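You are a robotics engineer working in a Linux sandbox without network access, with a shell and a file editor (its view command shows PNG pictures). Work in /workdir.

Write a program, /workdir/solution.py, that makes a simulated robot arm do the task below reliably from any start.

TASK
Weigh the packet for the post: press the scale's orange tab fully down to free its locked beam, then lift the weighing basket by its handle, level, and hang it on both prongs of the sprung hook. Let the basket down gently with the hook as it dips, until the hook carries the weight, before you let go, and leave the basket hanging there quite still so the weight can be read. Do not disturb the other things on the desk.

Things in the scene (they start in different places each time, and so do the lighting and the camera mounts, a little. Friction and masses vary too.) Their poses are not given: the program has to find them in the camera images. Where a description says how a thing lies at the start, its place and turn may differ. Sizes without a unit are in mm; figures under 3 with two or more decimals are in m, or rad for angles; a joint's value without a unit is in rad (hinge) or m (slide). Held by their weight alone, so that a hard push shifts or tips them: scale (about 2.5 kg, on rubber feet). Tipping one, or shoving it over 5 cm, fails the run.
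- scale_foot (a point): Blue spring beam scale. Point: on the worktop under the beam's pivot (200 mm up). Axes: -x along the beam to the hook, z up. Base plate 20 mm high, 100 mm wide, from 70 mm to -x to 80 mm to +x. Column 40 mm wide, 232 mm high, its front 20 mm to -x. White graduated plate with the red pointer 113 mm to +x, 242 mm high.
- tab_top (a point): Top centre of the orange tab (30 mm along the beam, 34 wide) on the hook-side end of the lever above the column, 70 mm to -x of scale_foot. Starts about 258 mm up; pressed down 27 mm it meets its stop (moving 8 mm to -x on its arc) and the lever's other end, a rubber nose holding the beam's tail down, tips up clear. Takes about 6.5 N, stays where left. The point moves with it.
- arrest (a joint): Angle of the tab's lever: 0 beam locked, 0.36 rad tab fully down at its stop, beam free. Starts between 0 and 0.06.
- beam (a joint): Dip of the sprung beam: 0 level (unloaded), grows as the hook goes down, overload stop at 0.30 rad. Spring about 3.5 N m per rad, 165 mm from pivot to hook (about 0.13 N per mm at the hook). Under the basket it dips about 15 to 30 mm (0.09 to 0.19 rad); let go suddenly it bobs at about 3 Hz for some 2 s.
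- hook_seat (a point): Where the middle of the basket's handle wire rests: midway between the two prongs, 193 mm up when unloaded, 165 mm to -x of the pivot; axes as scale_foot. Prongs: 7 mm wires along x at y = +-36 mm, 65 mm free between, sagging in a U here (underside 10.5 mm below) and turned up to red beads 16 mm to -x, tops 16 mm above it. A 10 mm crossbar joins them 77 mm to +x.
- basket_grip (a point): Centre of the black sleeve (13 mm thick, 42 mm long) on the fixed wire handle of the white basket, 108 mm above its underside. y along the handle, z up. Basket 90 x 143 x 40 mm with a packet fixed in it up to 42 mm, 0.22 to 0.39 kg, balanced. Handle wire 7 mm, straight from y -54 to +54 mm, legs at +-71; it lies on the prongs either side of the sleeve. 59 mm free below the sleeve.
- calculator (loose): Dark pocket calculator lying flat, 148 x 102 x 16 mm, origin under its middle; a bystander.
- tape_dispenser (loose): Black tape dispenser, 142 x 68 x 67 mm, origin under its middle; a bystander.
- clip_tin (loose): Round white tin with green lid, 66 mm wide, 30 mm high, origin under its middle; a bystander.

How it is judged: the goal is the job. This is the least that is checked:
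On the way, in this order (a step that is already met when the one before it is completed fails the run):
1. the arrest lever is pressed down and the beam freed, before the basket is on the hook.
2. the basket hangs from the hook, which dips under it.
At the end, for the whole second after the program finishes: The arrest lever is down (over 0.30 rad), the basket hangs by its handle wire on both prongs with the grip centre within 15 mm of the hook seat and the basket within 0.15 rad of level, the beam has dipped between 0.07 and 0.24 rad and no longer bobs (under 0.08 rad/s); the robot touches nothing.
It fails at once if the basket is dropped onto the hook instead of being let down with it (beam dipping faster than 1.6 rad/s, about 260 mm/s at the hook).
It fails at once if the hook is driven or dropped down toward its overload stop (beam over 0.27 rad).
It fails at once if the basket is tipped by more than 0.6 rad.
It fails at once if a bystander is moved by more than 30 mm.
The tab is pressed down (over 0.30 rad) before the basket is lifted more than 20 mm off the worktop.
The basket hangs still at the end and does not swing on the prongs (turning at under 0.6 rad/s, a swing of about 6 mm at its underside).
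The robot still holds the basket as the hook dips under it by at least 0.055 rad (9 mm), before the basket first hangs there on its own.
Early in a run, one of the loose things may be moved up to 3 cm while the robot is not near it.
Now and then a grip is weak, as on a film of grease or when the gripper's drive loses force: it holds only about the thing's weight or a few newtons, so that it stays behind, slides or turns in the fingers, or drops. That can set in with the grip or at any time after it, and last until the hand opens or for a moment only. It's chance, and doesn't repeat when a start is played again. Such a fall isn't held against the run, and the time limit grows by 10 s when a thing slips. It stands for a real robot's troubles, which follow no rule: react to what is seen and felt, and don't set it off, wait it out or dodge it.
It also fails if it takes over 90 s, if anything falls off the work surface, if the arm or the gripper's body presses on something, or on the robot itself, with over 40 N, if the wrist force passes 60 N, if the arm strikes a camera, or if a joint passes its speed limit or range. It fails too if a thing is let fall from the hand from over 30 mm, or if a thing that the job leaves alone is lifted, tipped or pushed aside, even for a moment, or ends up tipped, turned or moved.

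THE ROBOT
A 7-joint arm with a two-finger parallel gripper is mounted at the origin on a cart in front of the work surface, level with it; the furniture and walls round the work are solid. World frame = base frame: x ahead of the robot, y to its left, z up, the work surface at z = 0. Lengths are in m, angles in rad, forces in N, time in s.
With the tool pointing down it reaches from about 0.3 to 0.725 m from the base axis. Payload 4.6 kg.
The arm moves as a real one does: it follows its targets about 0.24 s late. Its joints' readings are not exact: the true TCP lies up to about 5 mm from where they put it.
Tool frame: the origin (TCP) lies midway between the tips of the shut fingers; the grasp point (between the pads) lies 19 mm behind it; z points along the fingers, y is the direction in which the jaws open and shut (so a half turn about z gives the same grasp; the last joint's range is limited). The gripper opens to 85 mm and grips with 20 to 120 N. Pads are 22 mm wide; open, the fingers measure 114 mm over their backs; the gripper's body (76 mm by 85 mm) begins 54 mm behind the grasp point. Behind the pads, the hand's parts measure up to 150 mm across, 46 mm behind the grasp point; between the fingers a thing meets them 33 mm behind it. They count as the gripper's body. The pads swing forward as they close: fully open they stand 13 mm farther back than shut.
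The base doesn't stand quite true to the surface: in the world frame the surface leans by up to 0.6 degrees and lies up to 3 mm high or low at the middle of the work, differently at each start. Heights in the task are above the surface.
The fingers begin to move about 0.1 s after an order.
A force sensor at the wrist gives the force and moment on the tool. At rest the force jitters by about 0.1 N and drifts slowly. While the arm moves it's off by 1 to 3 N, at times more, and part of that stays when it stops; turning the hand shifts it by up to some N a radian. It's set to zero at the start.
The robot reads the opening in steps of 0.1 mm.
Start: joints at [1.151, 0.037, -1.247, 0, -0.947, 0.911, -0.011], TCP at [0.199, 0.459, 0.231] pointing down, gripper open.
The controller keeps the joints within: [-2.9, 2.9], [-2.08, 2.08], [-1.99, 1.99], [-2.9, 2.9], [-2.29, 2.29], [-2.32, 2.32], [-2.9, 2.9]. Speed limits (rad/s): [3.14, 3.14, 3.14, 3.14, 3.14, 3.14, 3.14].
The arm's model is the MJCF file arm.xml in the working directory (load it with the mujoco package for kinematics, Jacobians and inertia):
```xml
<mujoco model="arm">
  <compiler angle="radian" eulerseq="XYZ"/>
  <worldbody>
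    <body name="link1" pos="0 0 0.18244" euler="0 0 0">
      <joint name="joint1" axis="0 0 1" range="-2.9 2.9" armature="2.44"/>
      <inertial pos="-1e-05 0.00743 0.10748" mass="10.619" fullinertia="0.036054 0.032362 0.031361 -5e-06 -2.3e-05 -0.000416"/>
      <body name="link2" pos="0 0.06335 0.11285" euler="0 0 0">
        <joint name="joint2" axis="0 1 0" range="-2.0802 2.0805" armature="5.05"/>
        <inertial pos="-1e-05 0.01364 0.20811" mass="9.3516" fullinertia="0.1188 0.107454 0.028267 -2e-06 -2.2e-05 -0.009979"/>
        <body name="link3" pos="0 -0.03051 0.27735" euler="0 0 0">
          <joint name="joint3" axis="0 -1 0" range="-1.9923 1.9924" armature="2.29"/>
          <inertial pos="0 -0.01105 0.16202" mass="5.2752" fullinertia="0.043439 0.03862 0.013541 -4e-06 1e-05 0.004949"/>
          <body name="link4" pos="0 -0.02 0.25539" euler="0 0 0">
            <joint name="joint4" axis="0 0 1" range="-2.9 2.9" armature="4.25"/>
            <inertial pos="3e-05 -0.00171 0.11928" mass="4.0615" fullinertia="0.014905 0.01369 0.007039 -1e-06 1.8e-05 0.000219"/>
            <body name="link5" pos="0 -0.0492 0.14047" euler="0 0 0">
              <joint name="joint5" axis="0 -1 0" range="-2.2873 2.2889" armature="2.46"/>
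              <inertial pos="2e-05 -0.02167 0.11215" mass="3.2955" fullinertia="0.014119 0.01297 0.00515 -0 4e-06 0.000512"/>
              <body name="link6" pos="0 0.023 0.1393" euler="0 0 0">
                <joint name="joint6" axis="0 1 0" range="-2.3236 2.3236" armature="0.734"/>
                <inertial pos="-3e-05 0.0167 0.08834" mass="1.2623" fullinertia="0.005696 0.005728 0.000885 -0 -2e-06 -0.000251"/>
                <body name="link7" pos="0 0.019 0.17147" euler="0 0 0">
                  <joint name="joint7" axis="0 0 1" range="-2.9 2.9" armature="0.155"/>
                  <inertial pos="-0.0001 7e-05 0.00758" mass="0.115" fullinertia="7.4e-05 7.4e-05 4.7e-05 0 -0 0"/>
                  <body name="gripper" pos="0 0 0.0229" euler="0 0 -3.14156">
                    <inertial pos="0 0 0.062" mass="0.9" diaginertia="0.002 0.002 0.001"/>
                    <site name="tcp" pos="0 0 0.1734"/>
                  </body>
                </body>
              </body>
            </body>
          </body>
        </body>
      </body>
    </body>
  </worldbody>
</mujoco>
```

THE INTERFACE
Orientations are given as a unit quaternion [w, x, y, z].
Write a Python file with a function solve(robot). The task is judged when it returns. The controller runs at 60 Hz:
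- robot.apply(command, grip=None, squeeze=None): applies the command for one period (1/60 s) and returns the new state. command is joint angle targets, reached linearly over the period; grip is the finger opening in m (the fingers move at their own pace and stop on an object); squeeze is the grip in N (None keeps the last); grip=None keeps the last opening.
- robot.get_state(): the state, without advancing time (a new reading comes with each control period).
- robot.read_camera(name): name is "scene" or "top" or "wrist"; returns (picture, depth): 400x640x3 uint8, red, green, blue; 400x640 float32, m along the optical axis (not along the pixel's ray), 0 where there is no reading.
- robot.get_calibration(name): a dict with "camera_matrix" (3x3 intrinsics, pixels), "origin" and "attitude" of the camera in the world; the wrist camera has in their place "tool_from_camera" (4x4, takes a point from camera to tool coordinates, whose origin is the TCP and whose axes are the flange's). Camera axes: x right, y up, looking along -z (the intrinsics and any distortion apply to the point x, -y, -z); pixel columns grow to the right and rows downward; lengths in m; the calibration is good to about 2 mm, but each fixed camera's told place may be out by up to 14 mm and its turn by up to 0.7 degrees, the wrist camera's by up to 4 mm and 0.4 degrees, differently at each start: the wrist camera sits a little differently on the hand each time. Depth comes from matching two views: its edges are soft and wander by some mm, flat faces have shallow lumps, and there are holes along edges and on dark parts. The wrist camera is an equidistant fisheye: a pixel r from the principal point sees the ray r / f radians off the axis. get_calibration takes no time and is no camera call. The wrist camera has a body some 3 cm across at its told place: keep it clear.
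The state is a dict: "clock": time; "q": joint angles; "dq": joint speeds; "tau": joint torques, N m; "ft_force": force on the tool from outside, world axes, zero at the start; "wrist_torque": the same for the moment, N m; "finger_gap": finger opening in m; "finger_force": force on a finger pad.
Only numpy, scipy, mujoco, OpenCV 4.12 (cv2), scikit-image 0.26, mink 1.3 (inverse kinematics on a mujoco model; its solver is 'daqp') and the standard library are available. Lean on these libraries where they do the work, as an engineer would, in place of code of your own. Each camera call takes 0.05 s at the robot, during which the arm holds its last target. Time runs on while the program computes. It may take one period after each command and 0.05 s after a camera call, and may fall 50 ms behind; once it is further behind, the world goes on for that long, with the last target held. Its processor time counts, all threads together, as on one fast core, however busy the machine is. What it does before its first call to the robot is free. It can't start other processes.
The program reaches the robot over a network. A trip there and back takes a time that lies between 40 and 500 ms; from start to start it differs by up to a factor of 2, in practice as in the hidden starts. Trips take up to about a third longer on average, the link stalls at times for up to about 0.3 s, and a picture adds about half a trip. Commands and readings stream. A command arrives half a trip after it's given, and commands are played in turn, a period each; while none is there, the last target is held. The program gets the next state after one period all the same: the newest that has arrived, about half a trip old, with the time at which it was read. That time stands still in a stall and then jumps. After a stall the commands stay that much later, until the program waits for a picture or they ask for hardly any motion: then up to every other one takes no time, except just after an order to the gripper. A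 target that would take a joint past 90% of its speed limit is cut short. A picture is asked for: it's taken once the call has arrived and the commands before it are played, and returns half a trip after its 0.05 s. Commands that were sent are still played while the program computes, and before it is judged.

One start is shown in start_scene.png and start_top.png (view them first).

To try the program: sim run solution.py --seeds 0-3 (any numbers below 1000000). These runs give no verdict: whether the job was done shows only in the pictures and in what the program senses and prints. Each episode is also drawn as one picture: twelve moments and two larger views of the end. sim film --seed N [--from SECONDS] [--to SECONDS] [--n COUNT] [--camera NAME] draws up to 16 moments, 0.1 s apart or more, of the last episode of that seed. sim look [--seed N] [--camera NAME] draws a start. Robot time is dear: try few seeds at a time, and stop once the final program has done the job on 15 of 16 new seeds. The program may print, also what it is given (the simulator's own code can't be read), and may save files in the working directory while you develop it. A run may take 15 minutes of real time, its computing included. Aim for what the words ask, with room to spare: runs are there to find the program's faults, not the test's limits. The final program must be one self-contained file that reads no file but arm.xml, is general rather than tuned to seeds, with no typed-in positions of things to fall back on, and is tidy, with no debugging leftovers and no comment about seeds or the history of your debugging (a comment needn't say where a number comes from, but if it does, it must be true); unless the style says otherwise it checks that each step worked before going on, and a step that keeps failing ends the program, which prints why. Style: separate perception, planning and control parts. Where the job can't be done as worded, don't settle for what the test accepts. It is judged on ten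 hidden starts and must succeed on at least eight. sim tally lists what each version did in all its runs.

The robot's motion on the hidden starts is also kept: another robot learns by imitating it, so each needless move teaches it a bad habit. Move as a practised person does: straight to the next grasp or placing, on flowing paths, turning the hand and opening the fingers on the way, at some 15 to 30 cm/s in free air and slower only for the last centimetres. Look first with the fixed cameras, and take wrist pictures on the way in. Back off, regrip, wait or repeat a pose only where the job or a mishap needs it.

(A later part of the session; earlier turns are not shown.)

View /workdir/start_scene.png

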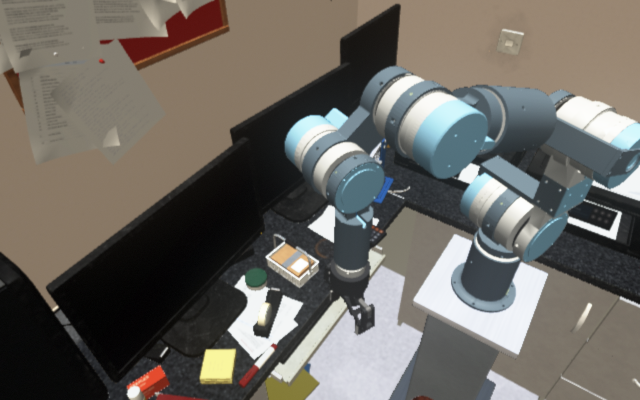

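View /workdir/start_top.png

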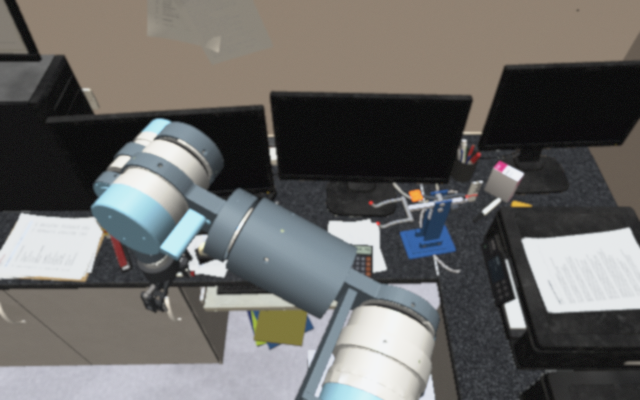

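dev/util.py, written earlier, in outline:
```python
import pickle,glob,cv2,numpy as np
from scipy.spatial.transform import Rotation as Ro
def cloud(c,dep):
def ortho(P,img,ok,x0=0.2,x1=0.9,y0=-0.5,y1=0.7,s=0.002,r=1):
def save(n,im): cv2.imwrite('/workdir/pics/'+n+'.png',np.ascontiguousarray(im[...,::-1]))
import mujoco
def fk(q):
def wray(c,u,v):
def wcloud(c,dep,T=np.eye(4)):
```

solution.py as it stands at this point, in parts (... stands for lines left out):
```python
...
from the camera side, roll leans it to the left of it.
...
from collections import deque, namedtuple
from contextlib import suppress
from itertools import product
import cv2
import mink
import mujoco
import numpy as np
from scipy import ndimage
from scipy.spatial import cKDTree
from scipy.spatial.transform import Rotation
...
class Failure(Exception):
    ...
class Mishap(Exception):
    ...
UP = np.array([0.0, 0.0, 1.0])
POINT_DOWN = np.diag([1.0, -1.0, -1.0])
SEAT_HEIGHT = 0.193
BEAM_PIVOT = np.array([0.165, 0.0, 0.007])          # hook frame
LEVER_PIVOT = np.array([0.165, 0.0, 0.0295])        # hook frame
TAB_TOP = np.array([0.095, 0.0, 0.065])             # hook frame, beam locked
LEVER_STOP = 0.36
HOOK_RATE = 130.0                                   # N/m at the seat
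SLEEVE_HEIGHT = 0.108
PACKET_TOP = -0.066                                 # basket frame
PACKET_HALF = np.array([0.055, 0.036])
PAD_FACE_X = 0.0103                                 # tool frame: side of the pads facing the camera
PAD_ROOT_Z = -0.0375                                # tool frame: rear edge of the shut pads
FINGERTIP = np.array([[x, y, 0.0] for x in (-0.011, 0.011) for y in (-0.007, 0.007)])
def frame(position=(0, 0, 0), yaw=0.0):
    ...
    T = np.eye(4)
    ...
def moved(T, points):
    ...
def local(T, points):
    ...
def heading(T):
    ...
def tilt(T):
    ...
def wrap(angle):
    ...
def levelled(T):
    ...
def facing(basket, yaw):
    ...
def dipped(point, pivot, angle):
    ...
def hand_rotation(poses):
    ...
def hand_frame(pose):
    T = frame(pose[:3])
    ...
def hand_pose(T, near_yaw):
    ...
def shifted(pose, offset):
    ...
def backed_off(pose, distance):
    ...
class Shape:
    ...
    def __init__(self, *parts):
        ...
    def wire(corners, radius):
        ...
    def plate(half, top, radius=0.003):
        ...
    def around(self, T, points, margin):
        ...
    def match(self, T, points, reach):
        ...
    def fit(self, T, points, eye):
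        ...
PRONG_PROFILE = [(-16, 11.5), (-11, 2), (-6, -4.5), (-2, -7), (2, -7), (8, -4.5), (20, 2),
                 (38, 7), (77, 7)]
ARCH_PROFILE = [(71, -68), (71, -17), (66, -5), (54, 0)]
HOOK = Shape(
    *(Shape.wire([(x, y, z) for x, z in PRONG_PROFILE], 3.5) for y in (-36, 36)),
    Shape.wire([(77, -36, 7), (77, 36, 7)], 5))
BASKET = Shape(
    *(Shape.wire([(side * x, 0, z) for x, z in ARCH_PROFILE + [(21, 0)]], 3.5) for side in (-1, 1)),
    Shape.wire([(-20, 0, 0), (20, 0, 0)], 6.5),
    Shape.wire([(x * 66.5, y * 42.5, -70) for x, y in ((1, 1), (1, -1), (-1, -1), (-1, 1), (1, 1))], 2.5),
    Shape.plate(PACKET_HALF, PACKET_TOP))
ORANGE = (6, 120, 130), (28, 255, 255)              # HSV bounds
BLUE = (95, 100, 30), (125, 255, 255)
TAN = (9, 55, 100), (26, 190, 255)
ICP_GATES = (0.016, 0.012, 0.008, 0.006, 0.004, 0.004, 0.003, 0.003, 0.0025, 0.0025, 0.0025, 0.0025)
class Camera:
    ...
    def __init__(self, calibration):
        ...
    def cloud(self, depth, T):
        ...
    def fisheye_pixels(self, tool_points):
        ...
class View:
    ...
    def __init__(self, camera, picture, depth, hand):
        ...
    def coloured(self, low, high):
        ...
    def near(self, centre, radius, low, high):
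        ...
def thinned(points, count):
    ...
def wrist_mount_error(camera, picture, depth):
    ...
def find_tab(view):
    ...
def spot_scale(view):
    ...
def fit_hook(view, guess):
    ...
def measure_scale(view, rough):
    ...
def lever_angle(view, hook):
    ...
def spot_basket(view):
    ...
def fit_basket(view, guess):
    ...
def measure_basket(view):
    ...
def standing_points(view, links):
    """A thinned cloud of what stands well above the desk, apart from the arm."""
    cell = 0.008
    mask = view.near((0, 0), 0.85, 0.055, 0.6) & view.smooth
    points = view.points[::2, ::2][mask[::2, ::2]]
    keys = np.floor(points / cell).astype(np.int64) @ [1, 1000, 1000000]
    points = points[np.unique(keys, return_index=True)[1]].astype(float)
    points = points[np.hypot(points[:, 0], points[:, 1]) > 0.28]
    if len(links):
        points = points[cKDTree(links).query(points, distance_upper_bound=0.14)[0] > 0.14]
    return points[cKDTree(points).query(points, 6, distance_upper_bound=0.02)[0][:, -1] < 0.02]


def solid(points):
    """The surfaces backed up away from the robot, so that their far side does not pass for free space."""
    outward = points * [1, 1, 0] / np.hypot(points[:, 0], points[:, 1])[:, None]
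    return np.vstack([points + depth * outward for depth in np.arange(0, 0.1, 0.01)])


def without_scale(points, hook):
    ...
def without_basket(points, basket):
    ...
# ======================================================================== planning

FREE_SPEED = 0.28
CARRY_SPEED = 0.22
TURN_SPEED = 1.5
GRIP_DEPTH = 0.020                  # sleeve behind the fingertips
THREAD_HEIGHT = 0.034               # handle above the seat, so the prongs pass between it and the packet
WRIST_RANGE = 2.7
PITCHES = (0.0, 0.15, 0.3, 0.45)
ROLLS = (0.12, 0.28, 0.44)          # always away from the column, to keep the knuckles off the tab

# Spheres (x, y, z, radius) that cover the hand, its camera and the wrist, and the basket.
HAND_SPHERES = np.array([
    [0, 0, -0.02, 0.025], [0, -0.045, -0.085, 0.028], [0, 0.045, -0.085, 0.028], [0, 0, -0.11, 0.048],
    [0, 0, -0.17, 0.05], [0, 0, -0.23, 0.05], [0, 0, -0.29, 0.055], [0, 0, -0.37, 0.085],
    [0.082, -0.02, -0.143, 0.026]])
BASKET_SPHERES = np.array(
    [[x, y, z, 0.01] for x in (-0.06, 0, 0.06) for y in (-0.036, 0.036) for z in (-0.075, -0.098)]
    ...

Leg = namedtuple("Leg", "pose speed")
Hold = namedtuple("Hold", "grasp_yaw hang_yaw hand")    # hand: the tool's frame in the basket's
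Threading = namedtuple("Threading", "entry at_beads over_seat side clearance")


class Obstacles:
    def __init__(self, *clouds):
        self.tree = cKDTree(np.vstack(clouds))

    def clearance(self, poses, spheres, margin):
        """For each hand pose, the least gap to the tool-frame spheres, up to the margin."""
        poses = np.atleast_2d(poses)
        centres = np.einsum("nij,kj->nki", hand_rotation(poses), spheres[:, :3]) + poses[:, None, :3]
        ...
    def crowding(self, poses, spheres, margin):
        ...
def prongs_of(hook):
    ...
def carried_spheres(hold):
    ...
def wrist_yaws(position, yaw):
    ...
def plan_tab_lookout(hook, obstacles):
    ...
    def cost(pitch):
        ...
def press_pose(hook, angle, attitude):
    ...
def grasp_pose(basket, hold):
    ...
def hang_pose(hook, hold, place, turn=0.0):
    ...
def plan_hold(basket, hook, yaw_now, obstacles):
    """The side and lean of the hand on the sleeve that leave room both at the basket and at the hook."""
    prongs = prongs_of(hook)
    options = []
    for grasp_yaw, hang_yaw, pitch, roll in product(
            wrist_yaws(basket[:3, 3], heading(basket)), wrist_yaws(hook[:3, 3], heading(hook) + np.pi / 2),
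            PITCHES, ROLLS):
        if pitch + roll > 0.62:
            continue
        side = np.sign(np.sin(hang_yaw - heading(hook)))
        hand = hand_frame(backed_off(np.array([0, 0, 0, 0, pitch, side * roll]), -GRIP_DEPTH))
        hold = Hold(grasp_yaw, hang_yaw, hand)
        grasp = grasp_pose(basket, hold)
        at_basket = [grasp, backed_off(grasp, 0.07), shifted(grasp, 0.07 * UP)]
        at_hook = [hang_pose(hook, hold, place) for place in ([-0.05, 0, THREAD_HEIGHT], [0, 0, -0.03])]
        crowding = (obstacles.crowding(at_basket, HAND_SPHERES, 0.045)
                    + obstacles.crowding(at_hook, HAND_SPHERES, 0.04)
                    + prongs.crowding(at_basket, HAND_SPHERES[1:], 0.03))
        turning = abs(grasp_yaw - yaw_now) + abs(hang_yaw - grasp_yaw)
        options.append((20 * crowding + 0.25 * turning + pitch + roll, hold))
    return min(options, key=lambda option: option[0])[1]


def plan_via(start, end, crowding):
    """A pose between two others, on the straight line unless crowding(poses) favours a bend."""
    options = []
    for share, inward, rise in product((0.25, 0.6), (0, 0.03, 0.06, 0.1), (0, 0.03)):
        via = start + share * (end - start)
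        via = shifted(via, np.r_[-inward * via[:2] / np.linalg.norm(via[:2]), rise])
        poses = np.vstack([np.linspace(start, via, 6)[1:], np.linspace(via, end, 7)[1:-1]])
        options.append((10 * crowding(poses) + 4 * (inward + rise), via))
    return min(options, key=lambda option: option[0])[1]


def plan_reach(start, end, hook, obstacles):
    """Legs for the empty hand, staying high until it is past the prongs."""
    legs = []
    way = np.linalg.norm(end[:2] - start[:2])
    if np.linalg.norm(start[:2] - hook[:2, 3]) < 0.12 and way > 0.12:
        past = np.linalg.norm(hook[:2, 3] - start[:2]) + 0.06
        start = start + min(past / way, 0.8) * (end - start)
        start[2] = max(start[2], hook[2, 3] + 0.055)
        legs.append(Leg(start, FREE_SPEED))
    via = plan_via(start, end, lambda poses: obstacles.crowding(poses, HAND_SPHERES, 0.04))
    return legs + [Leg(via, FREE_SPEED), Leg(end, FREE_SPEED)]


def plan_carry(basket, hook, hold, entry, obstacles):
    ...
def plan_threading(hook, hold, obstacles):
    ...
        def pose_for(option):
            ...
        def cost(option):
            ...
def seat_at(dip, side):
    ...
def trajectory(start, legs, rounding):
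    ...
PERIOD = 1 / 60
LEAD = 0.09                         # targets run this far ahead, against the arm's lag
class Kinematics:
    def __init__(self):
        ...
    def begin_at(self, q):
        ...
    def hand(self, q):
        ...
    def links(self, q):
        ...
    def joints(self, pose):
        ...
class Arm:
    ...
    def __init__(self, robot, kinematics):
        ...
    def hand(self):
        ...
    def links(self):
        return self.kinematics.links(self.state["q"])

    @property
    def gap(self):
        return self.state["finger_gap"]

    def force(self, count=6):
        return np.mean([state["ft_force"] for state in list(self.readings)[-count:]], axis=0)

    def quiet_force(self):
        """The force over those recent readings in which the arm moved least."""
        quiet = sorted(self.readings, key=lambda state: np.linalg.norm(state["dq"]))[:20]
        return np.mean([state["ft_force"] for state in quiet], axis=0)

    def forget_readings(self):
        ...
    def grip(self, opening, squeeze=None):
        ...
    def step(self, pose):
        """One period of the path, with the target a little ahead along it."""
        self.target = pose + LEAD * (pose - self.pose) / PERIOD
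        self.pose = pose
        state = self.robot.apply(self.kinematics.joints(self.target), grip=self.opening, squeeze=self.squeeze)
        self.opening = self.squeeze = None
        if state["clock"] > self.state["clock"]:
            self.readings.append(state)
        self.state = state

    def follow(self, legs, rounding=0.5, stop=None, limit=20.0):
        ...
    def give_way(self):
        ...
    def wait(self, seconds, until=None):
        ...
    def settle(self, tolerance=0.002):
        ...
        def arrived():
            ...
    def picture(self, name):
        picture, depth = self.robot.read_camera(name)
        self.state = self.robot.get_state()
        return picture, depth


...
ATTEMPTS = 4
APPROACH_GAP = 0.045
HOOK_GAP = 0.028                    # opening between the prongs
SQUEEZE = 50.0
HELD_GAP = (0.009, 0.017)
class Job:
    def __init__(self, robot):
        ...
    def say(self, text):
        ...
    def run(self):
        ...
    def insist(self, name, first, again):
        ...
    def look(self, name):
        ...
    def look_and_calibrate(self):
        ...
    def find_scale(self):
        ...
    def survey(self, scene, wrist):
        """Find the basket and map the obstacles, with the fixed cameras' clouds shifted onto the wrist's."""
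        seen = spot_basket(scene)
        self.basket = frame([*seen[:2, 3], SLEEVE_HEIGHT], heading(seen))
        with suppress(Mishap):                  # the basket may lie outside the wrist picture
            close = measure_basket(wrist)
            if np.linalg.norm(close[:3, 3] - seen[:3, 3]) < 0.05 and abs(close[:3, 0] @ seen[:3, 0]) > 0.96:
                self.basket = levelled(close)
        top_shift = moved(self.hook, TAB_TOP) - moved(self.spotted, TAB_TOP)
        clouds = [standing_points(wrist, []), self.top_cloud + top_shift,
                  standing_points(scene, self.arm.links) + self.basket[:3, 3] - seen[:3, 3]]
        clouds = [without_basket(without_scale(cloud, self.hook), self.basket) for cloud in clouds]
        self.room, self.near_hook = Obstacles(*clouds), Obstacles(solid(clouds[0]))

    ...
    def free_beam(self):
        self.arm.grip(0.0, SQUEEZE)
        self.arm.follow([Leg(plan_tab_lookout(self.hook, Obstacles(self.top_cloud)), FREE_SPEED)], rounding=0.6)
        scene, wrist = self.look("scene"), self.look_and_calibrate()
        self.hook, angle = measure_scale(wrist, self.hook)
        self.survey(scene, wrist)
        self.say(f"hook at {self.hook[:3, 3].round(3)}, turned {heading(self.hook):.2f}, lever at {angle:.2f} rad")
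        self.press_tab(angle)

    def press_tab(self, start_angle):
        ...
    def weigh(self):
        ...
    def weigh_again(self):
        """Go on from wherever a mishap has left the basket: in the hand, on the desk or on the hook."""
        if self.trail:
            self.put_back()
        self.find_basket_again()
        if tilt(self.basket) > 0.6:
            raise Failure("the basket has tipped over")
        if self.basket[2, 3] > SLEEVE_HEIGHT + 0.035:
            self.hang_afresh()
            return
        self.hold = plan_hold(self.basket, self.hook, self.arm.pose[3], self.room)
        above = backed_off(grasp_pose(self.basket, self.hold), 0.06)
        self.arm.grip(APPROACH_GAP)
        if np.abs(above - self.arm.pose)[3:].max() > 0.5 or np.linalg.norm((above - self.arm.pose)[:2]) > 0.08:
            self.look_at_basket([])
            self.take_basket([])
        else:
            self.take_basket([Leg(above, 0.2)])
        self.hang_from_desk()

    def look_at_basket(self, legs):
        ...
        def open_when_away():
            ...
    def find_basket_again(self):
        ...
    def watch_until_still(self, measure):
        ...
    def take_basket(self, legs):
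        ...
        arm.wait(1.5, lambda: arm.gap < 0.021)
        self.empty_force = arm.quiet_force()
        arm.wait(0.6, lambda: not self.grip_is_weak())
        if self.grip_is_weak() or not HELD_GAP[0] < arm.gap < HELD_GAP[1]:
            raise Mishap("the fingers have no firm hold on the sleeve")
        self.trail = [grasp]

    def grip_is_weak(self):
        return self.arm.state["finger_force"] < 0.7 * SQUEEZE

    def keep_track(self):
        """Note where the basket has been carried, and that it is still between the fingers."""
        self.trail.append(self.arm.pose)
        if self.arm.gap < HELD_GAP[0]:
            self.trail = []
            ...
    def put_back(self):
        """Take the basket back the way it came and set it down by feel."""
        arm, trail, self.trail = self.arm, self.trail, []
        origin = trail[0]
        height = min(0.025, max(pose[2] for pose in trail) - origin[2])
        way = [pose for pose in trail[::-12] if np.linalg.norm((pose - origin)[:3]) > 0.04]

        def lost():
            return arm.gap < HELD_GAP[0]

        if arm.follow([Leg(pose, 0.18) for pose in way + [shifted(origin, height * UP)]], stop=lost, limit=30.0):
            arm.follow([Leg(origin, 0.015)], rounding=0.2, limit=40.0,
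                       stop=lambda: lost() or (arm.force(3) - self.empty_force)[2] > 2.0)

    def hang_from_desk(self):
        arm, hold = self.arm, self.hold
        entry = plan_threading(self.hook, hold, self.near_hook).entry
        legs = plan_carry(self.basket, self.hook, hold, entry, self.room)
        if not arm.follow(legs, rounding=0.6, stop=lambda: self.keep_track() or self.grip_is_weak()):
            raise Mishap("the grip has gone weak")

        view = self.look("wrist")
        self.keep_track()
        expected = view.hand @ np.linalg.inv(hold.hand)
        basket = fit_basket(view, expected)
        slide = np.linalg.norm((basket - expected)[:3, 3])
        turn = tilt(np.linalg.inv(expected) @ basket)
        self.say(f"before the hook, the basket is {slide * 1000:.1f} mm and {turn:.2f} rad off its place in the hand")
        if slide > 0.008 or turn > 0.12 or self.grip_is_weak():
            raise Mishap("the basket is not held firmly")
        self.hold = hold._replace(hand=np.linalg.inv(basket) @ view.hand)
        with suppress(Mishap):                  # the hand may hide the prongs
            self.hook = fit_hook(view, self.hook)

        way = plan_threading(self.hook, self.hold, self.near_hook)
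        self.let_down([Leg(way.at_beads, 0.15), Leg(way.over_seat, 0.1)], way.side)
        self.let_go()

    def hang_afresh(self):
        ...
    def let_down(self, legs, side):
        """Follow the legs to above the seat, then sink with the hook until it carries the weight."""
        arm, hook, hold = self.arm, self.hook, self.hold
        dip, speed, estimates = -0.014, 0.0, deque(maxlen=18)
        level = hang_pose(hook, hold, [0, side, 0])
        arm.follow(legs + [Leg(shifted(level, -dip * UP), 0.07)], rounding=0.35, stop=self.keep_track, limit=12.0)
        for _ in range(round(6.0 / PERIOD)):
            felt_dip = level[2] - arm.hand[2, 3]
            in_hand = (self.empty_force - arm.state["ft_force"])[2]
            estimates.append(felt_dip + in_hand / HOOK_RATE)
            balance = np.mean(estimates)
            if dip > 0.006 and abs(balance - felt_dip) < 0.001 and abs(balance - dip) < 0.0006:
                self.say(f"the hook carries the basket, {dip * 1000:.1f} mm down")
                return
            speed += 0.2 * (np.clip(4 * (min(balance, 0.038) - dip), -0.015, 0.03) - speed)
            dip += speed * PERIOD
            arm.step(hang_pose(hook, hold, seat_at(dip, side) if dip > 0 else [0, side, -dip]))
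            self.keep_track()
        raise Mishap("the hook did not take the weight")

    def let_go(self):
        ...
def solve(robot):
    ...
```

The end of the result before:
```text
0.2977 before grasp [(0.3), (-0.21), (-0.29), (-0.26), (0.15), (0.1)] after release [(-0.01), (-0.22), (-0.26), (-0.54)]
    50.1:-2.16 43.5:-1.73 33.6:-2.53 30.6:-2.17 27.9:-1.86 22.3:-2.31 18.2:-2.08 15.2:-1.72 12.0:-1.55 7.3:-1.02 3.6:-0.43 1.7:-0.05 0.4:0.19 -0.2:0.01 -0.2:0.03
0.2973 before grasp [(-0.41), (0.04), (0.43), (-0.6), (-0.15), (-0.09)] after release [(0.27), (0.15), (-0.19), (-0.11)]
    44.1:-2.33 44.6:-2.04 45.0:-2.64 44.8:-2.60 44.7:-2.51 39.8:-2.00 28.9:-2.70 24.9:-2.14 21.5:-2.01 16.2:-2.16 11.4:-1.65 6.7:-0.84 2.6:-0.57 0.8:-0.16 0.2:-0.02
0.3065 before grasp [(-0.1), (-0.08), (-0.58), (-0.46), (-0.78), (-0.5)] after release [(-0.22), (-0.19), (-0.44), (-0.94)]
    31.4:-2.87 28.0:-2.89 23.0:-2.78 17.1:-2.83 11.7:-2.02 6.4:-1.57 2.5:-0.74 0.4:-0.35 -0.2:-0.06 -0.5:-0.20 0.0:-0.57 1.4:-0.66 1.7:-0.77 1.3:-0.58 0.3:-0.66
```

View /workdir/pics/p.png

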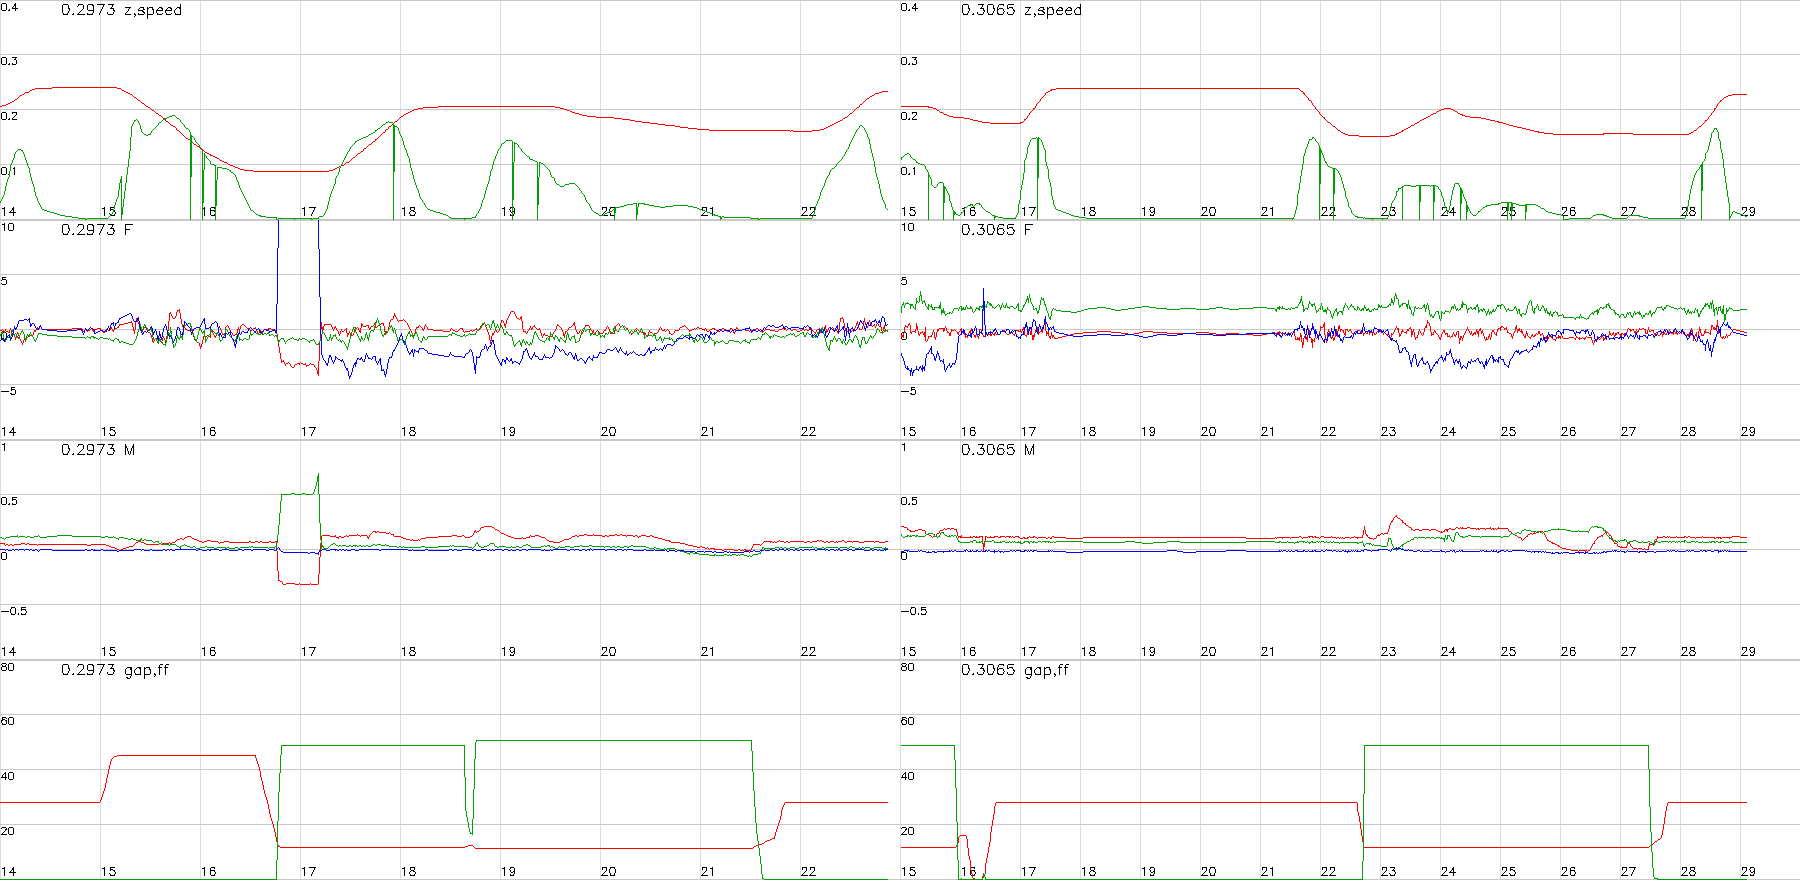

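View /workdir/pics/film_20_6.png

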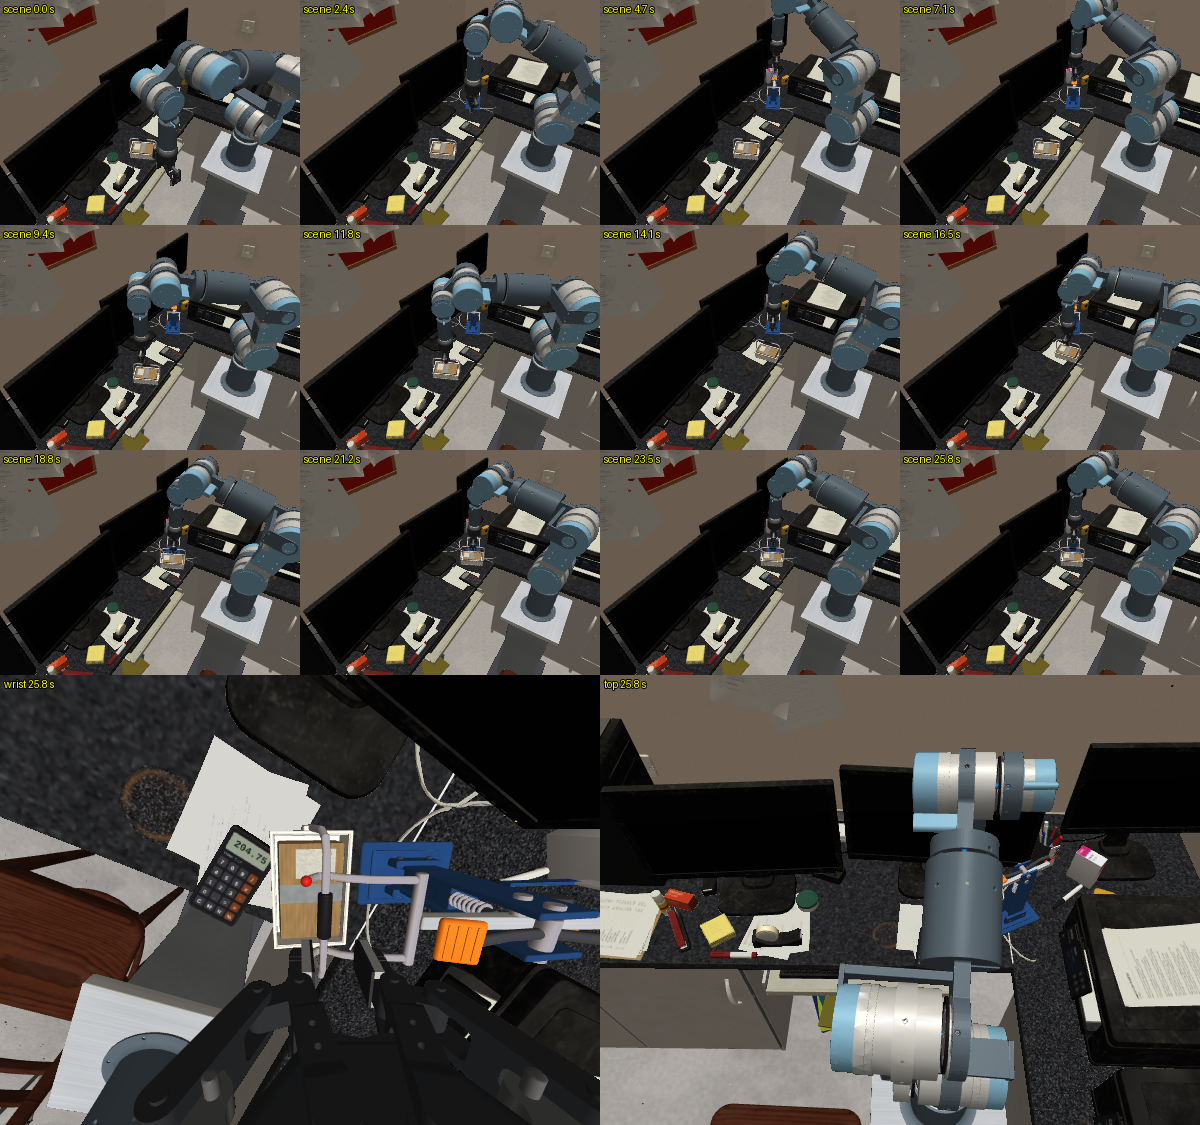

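```bash
cd /workdir; python - <<'E'
s=open('solution.py').read()
def rep(a,b):
    global s
    assert s.count(a)==1,a
    s=s.replace(a,b)
rep("if dip > 0.006 and abs(","if dip > -0.008 and abs(")
rep('''    if np.linalg.norm(start[:2] - hook[:2, 3]) < 0.12 and way > 0.12:
        past = np.linalg.norm(hook[:2, 3] - start[:2]) + 0.06
        start = start + min(past / way, 0.8) * (end - start)''','''    to_hook = np.linalg.norm(hook[:2, 3] - start[:2])
    if to_hook < 0.12 and start[2] > hook[2, 3] + 0.02:
        start = start + min((to_hook + 0.06) / (way + 1e-6), 0.9) * (end - start)''')
rep("self.take_basket([Leg(above, 0.2)])","self.take_basket(plan_reach(self.arm.pose, above, self.hook, self.room))")
rep("if self.basket[2, 3] > SLEEVE_HEIGHT + 0.035:","if np.all(np.abs(local(self.hook, self.basket[:3, 3])) < [0.08, 0.04, 0.05]):")
rep('''    def grip_is_weak(self):
        return self.arm.state["finger_force"] < 0.7 * SQUEEZE
''','''    def grip_is_weak(self, count=1):
        """Whether the pads' force is well short of the squeeze in each of the latest readings."""
        return all(state["finger_force"] < 0.7 * SQUEEZE for state in self.arm.latest(count))
''')
rep("self.keep_track() or self.grip_is_weak())","self.keep_track() or self.grip_is_weak(12))")
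rep('''    def force(self, count=6):
        return np.mean([state["ft_force"] for state in list(self.readings)[-count:]], axis=0)
''','''    def latest(self, count):
        return list(self.readings)[-count:]

    def force(self, count):
        return np.mean([state["ft_force"] for state in self.latest(count)], axis=0)
''')
rep('''        self.state = self.robot.get_state()
        return picture''','''        self.note(self.robot.get_state())
        return picture''')
rep('''        state = self.robot.apply(self.kinematics.joints(self.target), grip=self.opening, squeeze=self.squeeze)
        self.opening = self.squeeze = None
        if state["clock"] > self.state["clock"]:
            self.readings.append(state)
        self.state = state
''','''        self.note(self.robot.apply(self.kinematics.joints(self.target), grip=self.opening, squeeze=self.squeeze))
        self.opening = self.squeeze = None
''')
rep('''    def latest(self''','''    def note(self, state):
        if state["clock"] > self.state["clock"]:
            self.readings.append(state)
        self.state = state

    def latest(self''')
rep('''        if arm.follow([Leg(pose, 0.18) for pose in way + [shifted(origin, height * UP)]], stop=lost, limit=30.0):
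''','''        legs = [Leg(pose, 0.18 if np.linalg.norm(pose[:2] - self.hook[:2, 3]) > 0.05 else 0.07)
                for pose in way + [shifted(origin, height * UP)]]
        if arm.follow(legs, stop=lost, limit=30.0):
''')
open('solution.py','w').write(s)
E
cd dev; cat > mc.py <<'E'
import sys,time;sys.path.insert(0,'..')
from util import *
import solution as S, os
from solution import *
os.chdir('..');np.set_printoptions(precision=2,suppress=True,linewidth=200)
def wall(y0,y1,x0,x1,zb):
    y,z=np.meshgrid(np.arange(y0,y1,.008),np.arange(zb,.43,.008));return np.c_[(x0+(x1-x0)*(y-y0)/(y1-y0)+.06*(z-.15)).ravel(),y.ravel(),z.ravel()]
W=np.vstack([wall(-.28,.245,.636,.660,.11),wall(.29,.75,.603,.575,.06)]);room=Obstacles(W);near=Obstacles(solid(W))
q0=np.array([1.151,0.037,-1.247,0,-0.947,0.911,-0.011]);kin=Kinematics();rng=np.random.default_rng(1);R=[]
lim=kin.model.jnt_range[:,1]
for it in range(250):
    yaw=-np.pi/2+rng.uniform(-.48,.48);hook=frame([rng.uniform(.43,.55),rng.uniform(-.26,-.15),.193],yaw)@frame([-.165,0,0])
    b=frame([rng.uniform(.43,.56),rng.uniform(.13,.33),.108],rng.uniform(0,np.pi))
    if room.tree.query(moved(b,BASKET_SPHERES[:,:3]+[0,0,.04]))[0].min()<.025:continue
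    kin.begin_at(q0);pose=hand_pose(kin.hand(q0),q0[0]);segs=[]
    def go(l,r):
        global pose
        T=trajectory(pose,l,r);pose=T[-1];segs.append(T)
    go([Leg(plan_tab_lookout(hook,room),.28)],.6);go([Leg(press_pose(hook,.36,pose[3:]),.1)],.3)
    off=shifted(pose,.025*UP);t=time.time();hold=plan_hold(b,hook,off[3],room);th=plan_threading(hook,hold,near);g=grasp_pose(b,hold)
    l=[Leg(off,.12)]+plan_reach(off,backed_off(g,.07),hook,room);t=time.time()-t;go(l,.5);go([Leg(g,.1)],.35)
    go(plan_carry(b,hook,hold,th.entry,room),.6);go([Leg(th.at_beads,.15),Leg(th.over_seat,.1),Leg(hang_pose(hook,hold,[0,th.side,-.03]),.07)],.35);go([Leg(backed_off(pose,.075),.15)],.35)
    P=np.vstack(segs);L=P+LEAD*np.vstack([np.zeros(6),np.diff(P,axis=0)])*60;Q=np.array([kin.joints(p).copy() for p in L])
    err=max(np.abs(kin.hand(q)-hand_frame(p)).max() for q,p in zip(Q[::5],L[::5]))
    pr=prongs_of(hook);sp=carried_spheres(hold);links=min(room.tree.query(kin.links(q)[:-22])[0].min() for q in Q[::10])
    R.append([np.abs(np.diff(Q,axis=0)).max()*60,(lim-np.abs(Q)).min(),err*1e3,room.clearance(P,HAND_SPHERES,.1).min()*1e3,room.clearance(segs[4],sp,.1).min()*1e3,near.clearance(segs[5],sp,.1).min()*1e3,th.clearance*1e3,
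      pr.clearance(np.vstack(segs[2:5]),HAND_SPHERES,.1).min()*1e3,pr.clearance(segs[4],sp,.1).min()*1e3,links*1e3,np.abs(Q[:,3]).max(),t,len(P)/60,*g[3:],hold.hang_yaw,*b[:2,3],*hook[:2,3]])
R=np.array(R);print(len(R),'qd jmargin err hand bask thread thr_pred hand-prong bask-prong links q4 t T yaw pitch roll hang')
print(np.percentile(R,[0,2,10,50,90,98,100],axis=0))
for c,sg in((0,-1),(1,1),(3,1),(4,1),(5,1),(7,1),(8,1)): print(c);print(R[np.argsort(sg*R[:,c])[:4]])
E
python mc.py
```

```text
202 qd jmargin err hand bask thread thr_pred hand-prong bask-prong links q4 t T yaw pitch roll hang
[[  0.72   0.06   0.01 -24.35   6.39  -8.9   -8.24  29.16  40.34  94.44   0.11   0.02  11.32  -1.49  -0.    -0.28  -2.89   0.43   0.13   0.36  -0.11]
 [  0.74   0.06   0.01   7.41  16.65  -7.91  -6.48  29.16  46.54 121.43   0.12   0.02  11.53  -1.24  -0.     0.12  -0.47   0.43   0.14   0.39  -0.1 ]
 [  0.76   0.06   0.01  35.13  22.66  13.17  13.24  29.16  46.71 145.31   0.12   0.02  11.77  -0.81   0.     0.12  -0.4    0.44   0.15   0.41  -0.09]
 [  1.2    0.28   0.02  47.11  41.15  65.45  50.    29.16  51.3  184.91   0.19   0.03  12.41   0.3    0.15   0.12  -0.05   0.48   0.22   0.5   -0.05]
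 [  2.     0.46   0.03  72.1   94.16 100.    50.    30.91  51.3  228.43   0.46   0.05  13.15   1.76   0.45   0.12   0.35   0.54   0.3    0.55  -0.  ]
 [  2.41   0.53   0.06 100.   100.   100.    50.    31.14  51.3  247.2    0.47   0.07  13.52   2.29   0.45   0.28   0.45   0.56   0.33   0.59   0.01]
 [ 46.29   0.56 108.8  100.   100.   100.    50.    31.14  55.82 252.16   0.48   0.08  13.65   2.57   0.45   0.44   0.48   0.56   0.33   0.61   0.01]]
0
[[ 46.29   0.06 108.8   42.26  19.59 100.    50.    29.16  40.34 213.3    0.41   0.07  12.87  -0.1    0.3   -0.28  -2.72   0.56   0.24   0.36  -0.01]
 [ 31.96   0.06  41.43  44.44  44.14 100.    50.    29.16  50.7  170.88   0.2    0.07  13.25  -0.36   0.15  -0.12  -2.86   0.53   0.22   0.46  -0.08]
 [ 24.43   0.06  41.56  50.51  39.59 100.    50.    29.16  50.84 155.93   0.12   0.05  13.15  -0.55   0.    -0.12  -2.89   0.51   0.25   0.39  -0.08]
 [ 22.29   0.06  20.08  52.27  64.88 100.    50.    29.16  51.3  168.32   0.12   0.05  13.07  -1.24  -0.    -0.12  -2.86   0.5    0.24   0.39  -0.1 ]]
1
[[ 31.96   0.06  41.43  44.44  44.14 100.    50.    29.16  50.7  170.88   0.2    0.07  13.25  -0.36   0.15  -0.12  -2.86   0.53   0.22   0.46  -0.08]
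 [ 22.29   0.06  20.08  52.27  64.88 100.    50.    29.16  51.3  168.32   0.12   0.05  13.07  -1.24  -0.    -0.12  -2.86   0.5    0.24   0.39  -0.1 ]
 [ 46.29   0.06 108.8   42.26  19.59 100.    50.    29.16  40.34 213.3    0.41   0.07  12.87  -0.1    0.3   -0.28  -2.72   0.56   0.24   0.36  -0.01]
 [ 24.43   0.06  41.56  50.51  39.59 100.    50.    29.16  50.84 155.93   0.12   0.05  13.15  -0.55   0.    -0.12  -2.89   0.51   0.25   0.39  -0.08]]
3
[[  0.8    0.36   0.02 -24.35  18.49  -7.83  -6.29  31.14  55.82  94.44   0.32   0.05  13.07  -0.     0.15   0.28  -0.44   0.47   0.25   0.59  -0.08]
 [  1.7    0.39   0.02 -24.09   6.39  -8.    -8.24  31.14  55.82 100.37   0.19   0.05  13.32   1.92   0.15   0.12  -0.41   0.53   0.24   0.61  -0.05]
 [  2.2    0.17   0.03   1.85  20.77  -7.94  -6.42  31.14  48.63 195.87   0.41   0.06  12.67   0.99   0.45   0.12  -0.47   0.55   0.17   0.58  -0.09]
 [  2.03   0.15   0.03   3.37  28.2   -7.91  -5.48  31.14  48.63 196.62   0.37   0.05  12.78   1.13   0.45   0.12  -0.32   0.53   0.19   0.59  -0.09]]
4
[[  1.7    0.39   0.02 -24.09   6.39  -8.    -8.24  31.14  55.82 100.37   0.19   0.05  13.32   1.92   0.15   0.12  -0.41   0.53   0.24   0.61  -0.05]
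 [  1.3    0.06   0.06  42.98  15.15 100.    50.    29.16  51.3  230.93   0.48   0.05  13.03   1.61   0.15   0.44   0.28   0.54   0.25   0.39  -0.08]
 [  2.15   0.16   0.03  45.17  15.18  84.07  50.    30.28  51.29 214.77   0.45   0.03  13.07   2.57  -0.     0.44   0.34   0.53   0.27   0.48  -0.04]
 [  0.77   0.06   0.04  48.8   16.58  66.91  50.    30.28  51.3  243.07   0.17   0.02  12.35   0.47   0.45   0.12   0.06   0.54   0.21   0.5   -0.06]]
5
[[  1.4    0.27   0.02  13.68  36.82  -8.9   -7.57  31.14  48.63 195.21   0.47   0.05  12.52  -0.74   0.45   0.12  -0.34   0.49   0.18   0.58  -0.08]
 [  1.19   0.18   0.03  13.72  34.95  -8.53  -6.94  31.14  48.63 200.08   0.47   0.06  12.43  -0.61   0.45   0.12  -0.38   0.44   0.16   0.58  -0.07]
 [  1.7    0.39   0.02 -24.09   6.39  -8.    -8.24  31.14  55.82 100.37   0.19   0.05  13.32   1.92   0.15   0.12  -0.41   0.53   0.24   0.61  -0.05]
 [  2.2    0.17   0.03   1.85  20.77  -7.94  -6.42  31.14  48.63 195.87   0.41   0.06  12.67   0.99   0.45   0.12  -0.47   0.55   0.17   0.58  -0.09]]
7
[[  1.27   0.34   0.02  84.02 100.   100.    50.    29.16  51.3  176.97   0.12   0.03  11.9   -0.09  -0.     0.12   0.44   0.47   0.16   0.45  -0.05]
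 [  1.59   0.28   0.02  38.36  23.34  23.34  23.34  29.16  51.3  125.15   0.33   0.07  12.47  -1.33   0.3    0.12  -0.37   0.47   0.19   0.51  -0.08]
 [  1.4    0.28   0.02  41.84  26.7   26.7   26.7   29.16  51.3  117.6    0.33   0.03  12.83  -1.24   0.3    0.12  -0.36   0.48   0.29   0.51  -0.04]
 [  0.76   0.31   0.02  44.13  29.64  29.62  29.64  29.16  46.71 201.2    0.3    0.04  12.73  -0.13   0.3    0.12  -0.44   0.5    0.22   0.52  -0.09]]
8
[[ 46.29   0.06 108.8   42.26  19.59 100.    50.    29.16  40.34 213.3    0.41   0.07  12.87  -0.1    0.3   -0.28  -2.72   0.56   0.24   0.36  -0.01]
 [  1.68   0.27   0.02  58.4   53.72 100.    50.    29.16  42.65 164.13   0.13   0.03  12.2    1.97  -0.     0.12   0.24   0.54   0.17   0.41  -0.01]
 [  1.72   0.44   0.02  44.91  47.78  43.71  44.44  30.91  45.92 164.01   0.16   0.03  12.22   1.76   0.15   0.12   0.07   0.53   0.15   0.53   0.01]
 [  0.82   0.06   0.03  49.15  35.03  16.49  15.14  30.28  46.54 241.91   0.36   0.03  12.48   0.42   0.45   0.12  -0.33   0.52   0.19   0.54  -0.09]]
```

```bash
cd /workdir; python - <<'E'
s=open('solution.py').read()
def rep(a,b):
    global s
    assert s.count(a)==1,a
    s=s.replace(a,b)
rep("WRIST_RANGE = 2.7","WRIST_RANGE = 2.4")
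rep('''    options = []
    for grasp_yaw, hang_yaw, pitch, roll in product(
            wrist_yaws(basket[:3, 3], heading(basket)), wrist_yaws(hook[:3, 3], heading(hook) + np.pi / 2),
            PITCHES, ROLLS):
        if pitch + roll > 0.62:
            continue
        side = np.sign(np.sin(hang_yaw - heading(hook)))
''','''    hang_yaw = wrist_yaws(hook[:3, 3], heading(hook) + np.pi / 2)[0]
    side = np.sign(np.sin(hang_yaw - heading(hook)))
    options = []
    for grasp_yaw, pitch, roll in product(wrist_yaws(basket[:3, 3], heading(basket)), PITCHES, ROLLS):
        if pitch + roll > MOST_LEAN:
            continue
''')
rep("PITCHES = (","MOST_LEAN = 0.62\nPITCHES = (")
rep("def solid(points):","def solid(points, spacing):")
rep("np.arange(0, 0.1, 0.01)","np.arange(0, 0.1, spacing)")
rep("self.room, self.near_hook = Obstacles(*clouds), Obstacles(solid(clouds[0]))","self.room = Obstacles(solid(np.vstack(clouds), 0.035))\n        self.near_hook = Obstacles(solid(clouds[0], 0.01))")
rep('''    def __init__(self, *clouds):
        self.tree = cKDTree(np.vstack(clouds))''','''    def __init__(self, points):
        self.tree = cKDTree(points, balanced_tree=False)''')
rep("Obstacles(self.top_cloud)","Obstacles(solid(self.top_cloud, 0.035))")
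rep("view.near((0, 0), 0.85, 0.055, 0.6)","view.near((0, 0), 0.75, 0.055, 0.6)")
rep('''        self.arm.follow([Leg(plan_tab_lookout(self.hook, Obstacles(solid(self.top_cloud, 0.035))), FREE_SPEED)], rounding=0.6)
''','''        lookout = plan_tab_lookout(self.hook, Obstacles(solid(self.top_cloud, 0.035)))
        self.arm.follow([Leg(lookout, FREE_SPEED)], rounding=0.6, limit=40.0)
''')
open('solution.py','w').write(s)
E
cd dev; sed -i 's/room=Obstacles(W);near=Obstacles(solid(W))/room=Obstacles(solid(W,.035));near=Obstacles(solid(W,.01));JJ=[]/; s/^    err=/    JJ.append(np.r_[Q.min(0),Q.max(0)]);err=/; s/    off=shifted(pose,.025\*UP);t=time.time();/    off=shifted(pose,.025*UP);t=time.time();/; s/^    l=\[Leg(off/    if th.clearance<-.004: continue\n    l=[Leg(off/' mc.py; echo 'print(np.percentile(JJ,[0,50,100],axis=0))' >> mc.py; python mc.py
```

```text
189 qd jmargin err hand bask thread thr_pred hand-prong bask-prong links q4 t T yaw pitch roll hang
[[  0.72   0.06   0.01   8.19  15.15   3.23   3.13  29.16  42.65 115.86   0.11   0.01  11.32  -1.49  -0.     0.12  -0.47   0.43   0.13   0.36  -0.11]
 [  0.74   0.06   0.01  32.76  16.99  10.8   11.28  29.16  46.54 123.96   0.12   0.02  11.53  -1.26  -0.     0.12  -0.44   0.43   0.14   0.39  -0.1 ]
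 [  0.76   0.07   0.01  38.23  23.35  16.49  15.48  29.16  46.71 145.84   0.12   0.02  11.75  -0.79  -0.     0.12  -0.38   0.44   0.15   0.41  -0.09]
 [  1.15   0.29   0.02  48.1   43.04  69.33  50.    29.16  51.3  183.14   0.17   0.03  12.38   0.32   0.15   0.12   0.01   0.48   0.22   0.49  -0.04]
 [  1.79   0.46   0.03  72.23  95.06 100.    50.    30.91  51.3  229.4    0.45   0.04  13.14   1.77   0.45   0.12   0.35   0.54   0.3    0.55  -0.  ]
 [  2.23   0.53   0.05 100.   100.   100.    50.    31.14  51.3  247.38   0.47   0.05  13.52   2.3    0.45   0.32   0.45   0.56   0.33   0.56   0.01]
 [  2.41   0.56   0.2  100.   100.   100.    50.    31.14  51.3  252.16   0.48   0.07  13.65   2.79   0.45   0.44   0.48   0.56   0.33   0.57   0.01]]
0
[[  2.41   0.06   0.06  45.56  23.82  13.04  13.52  30.28  46.54 229.45   0.41   0.03  11.68   0.67   0.45   0.12  -0.38   0.49   0.13   0.55  -0.01]
 [  2.38   0.47   0.01  70.68  96.07 100.    50.    29.16  51.3  149.32   0.12   0.03  12.05  -1.49  -0.     0.12  -0.02   0.48   0.15   0.47  -0.03]
 [  2.31   0.18   0.03  36.56  30.25  16.43  15.5   30.91  46.54 152.34   0.46   0.05  12.43   1.51   0.45   0.12  -0.27   0.56   0.16   0.55  -0.01]
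 [  2.24   0.49   0.01  43.21  69.67  65.39  50.    30.28  51.3  168.8    0.12   0.03  12.13  -1.37   0.     0.12  -0.03   0.46   0.15   0.5   -0.06]]
1
[[  1.44   0.06   0.2    8.19  18.36 100.    50.    29.16  51.3  189.14   0.43   0.02  12.47  -0.1    0.45   0.12   0.42   0.56   0.24   0.36  -0.01]
 [  2.07   0.06   0.12  42.44  39.59 100.    50.    29.16  51.3  196.86   0.47   0.03  12.92  -0.55   0.45   0.12   0.26   0.51   0.25   0.39  -0.08]
 [  0.85   0.06   0.05  52.    17.1   83.23  50.    29.16  51.3  236.88   0.38   0.02  12.17   0.11   0.45   0.12  -0.2    0.51   0.25   0.48  -0.02]
 [  0.82   0.06   0.03  49.15  35.03  16.49  15.14  30.28  46.54 241.91   0.36   0.04  12.48   0.42   0.45   0.12  -0.33   0.52   0.19   0.54  -0.09]]
3
[[  1.44   0.06   0.2    8.19  18.36 100.    50.    29.16  51.3  189.14   0.43   0.02  12.47  -0.1    0.45   0.12   0.42   0.56   0.24   0.36  -0.01]
 [  0.76   0.44   0.01  25.84  30.44  30.44  30.44  29.16  51.3  198.42   0.19   0.02  13.55   0.01   0.15   0.12  -0.42   0.45   0.33   0.5   -0.09]
 [  0.89   0.46   0.01  30.42  54.2   54.2   50.    29.16  51.3  173.95   0.12   0.03  12.27  -0.52  -0.     0.12  -0.31   0.44   0.15   0.49  -0.09]
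 [  1.95   0.22   0.02  30.49  24.85  29.8   29.8   29.16  51.3  187.85   0.41   0.03  12.93   1.82   0.3    0.28  -0.38   0.54   0.26   0.51  -0.03]]
4
[[  1.3    0.06   0.06  42.98  15.15 100.    50.    29.16  51.3  230.93   0.48   0.03  13.03   1.61   0.15   0.44   0.28   0.54   0.25   0.39  -0.08]
 [  2.15   0.16   0.03  45.17  15.18  84.07  50.    30.28  51.29 214.77   0.45   0.03  13.07   2.57  -0.     0.44   0.34   0.53   0.27   0.48  -0.04]
 [  0.77   0.06   0.04  48.8   16.58  66.91  50.    30.28  51.3  243.07   0.17   0.02  12.35   0.47   0.45   0.12   0.06   0.54   0.21   0.5   -0.06]
 [  0.76   0.14   0.03  39.38  16.64  22.98  22.15  30.28  46.71 228.61   0.37   0.03  12.45   0.26   0.45   0.12  -0.35   0.54   0.21   0.53  -0.07]]
5
[[  1.16   0.17   0.03  34.78  22.47   3.23   3.13  30.91  51.3  218.13   0.4    0.06  13.32   0.33   0.45   0.12  -0.42   0.47   0.32   0.57  -0.06]
 [  1.14   0.24   0.02  38.53  23.94   7.07   7.55  30.91  51.3  220.58   0.47   0.05  12.9   -0.46   0.45   0.12  -0.44   0.44   0.26   0.56  -0.06]
 [  1.72   0.2    0.03  40.28  21.03   8.63   9.73  31.14  46.54 163.51   0.47   0.06  11.32  -0.55   0.45   0.12  -0.17   0.56   0.14   0.57   0.01]
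 [  0.89   0.22   0.02  43.86  25.17  10.77  11.25  30.91  46.54 229.8    0.46   0.04  12.78  -0.09   0.45   0.12  -0.34   0.46   0.31   0.56  -0.01]]
7
[[  1.27   0.34   0.02  84.02 100.   100.    50.    29.16  51.3  176.97   0.12   0.02  11.9   -0.09  -0.     0.12   0.44   0.47   0.16   0.45  -0.05]
 [  0.76   0.31   0.02  44.13  29.64  29.62  29.64  29.16  46.71 201.2    0.3    0.03  12.73  -0.13   0.3    0.12  -0.44   0.5    0.22   0.52  -0.09]
 [  1.4    0.28   0.02  41.84  26.7   26.7   26.7   29.16  51.3  117.6    0.33   0.03  12.83  -1.24   0.3    0.12  -0.36   0.48   0.29   0.51  -0.04]
 [  1.59   0.28   0.02  38.36  23.34  23.34  23.34  29.16  51.3  125.15   0.33   0.04  12.47  -1.33   0.3    0.12  -0.37   0.47   0.19   0.51  -0.08]]
8
[[  1.68   0.27   0.02  58.4   53.72 100.    50.    29.16  42.65 164.13   0.13   0.03  12.2    1.97  -0.     0.12   0.24   0.54   0.17   0.41  -0.01]
 [  1.72   0.44   0.02  44.91  47.78  43.71  44.44  30.91  45.92 164.01   0.16   0.04  12.22   1.76   0.15   0.12   0.07   0.53   0.15   0.53   0.01]
 [  0.82   0.06   0.03  49.15  35.03  16.49  15.14  30.28  46.54 241.91   0.36   0.04  12.48   0.42   0.45   0.12  -0.33   0.52   0.19   0.54  -0.09]
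 [  0.74   0.06   0.03  52.17  30.63  16.81  14.83  30.28  46.54 244.41   0.37   0.02  12.98   0.41   0.45   0.12  -0.38   0.5    0.24   0.54  -0.09]]
[[-0.57 -0.89 -1.93 -0.48 -1.98 -0.62 -2.49  1.15  0.04 -1.25  0.   -0.94  0.91 -0.01]
 [-0.27 -0.36 -1.7  -0.17 -1.16  0.55 -0.48  1.15  0.12 -1.13  0.   -0.83  1.04  0.54]
 [-0.13 -0.25 -1.43 -0.11 -1.11  0.78 -0.01  1.15  0.54 -0.92  0.46 -0.72  1.17  1.98]]
```

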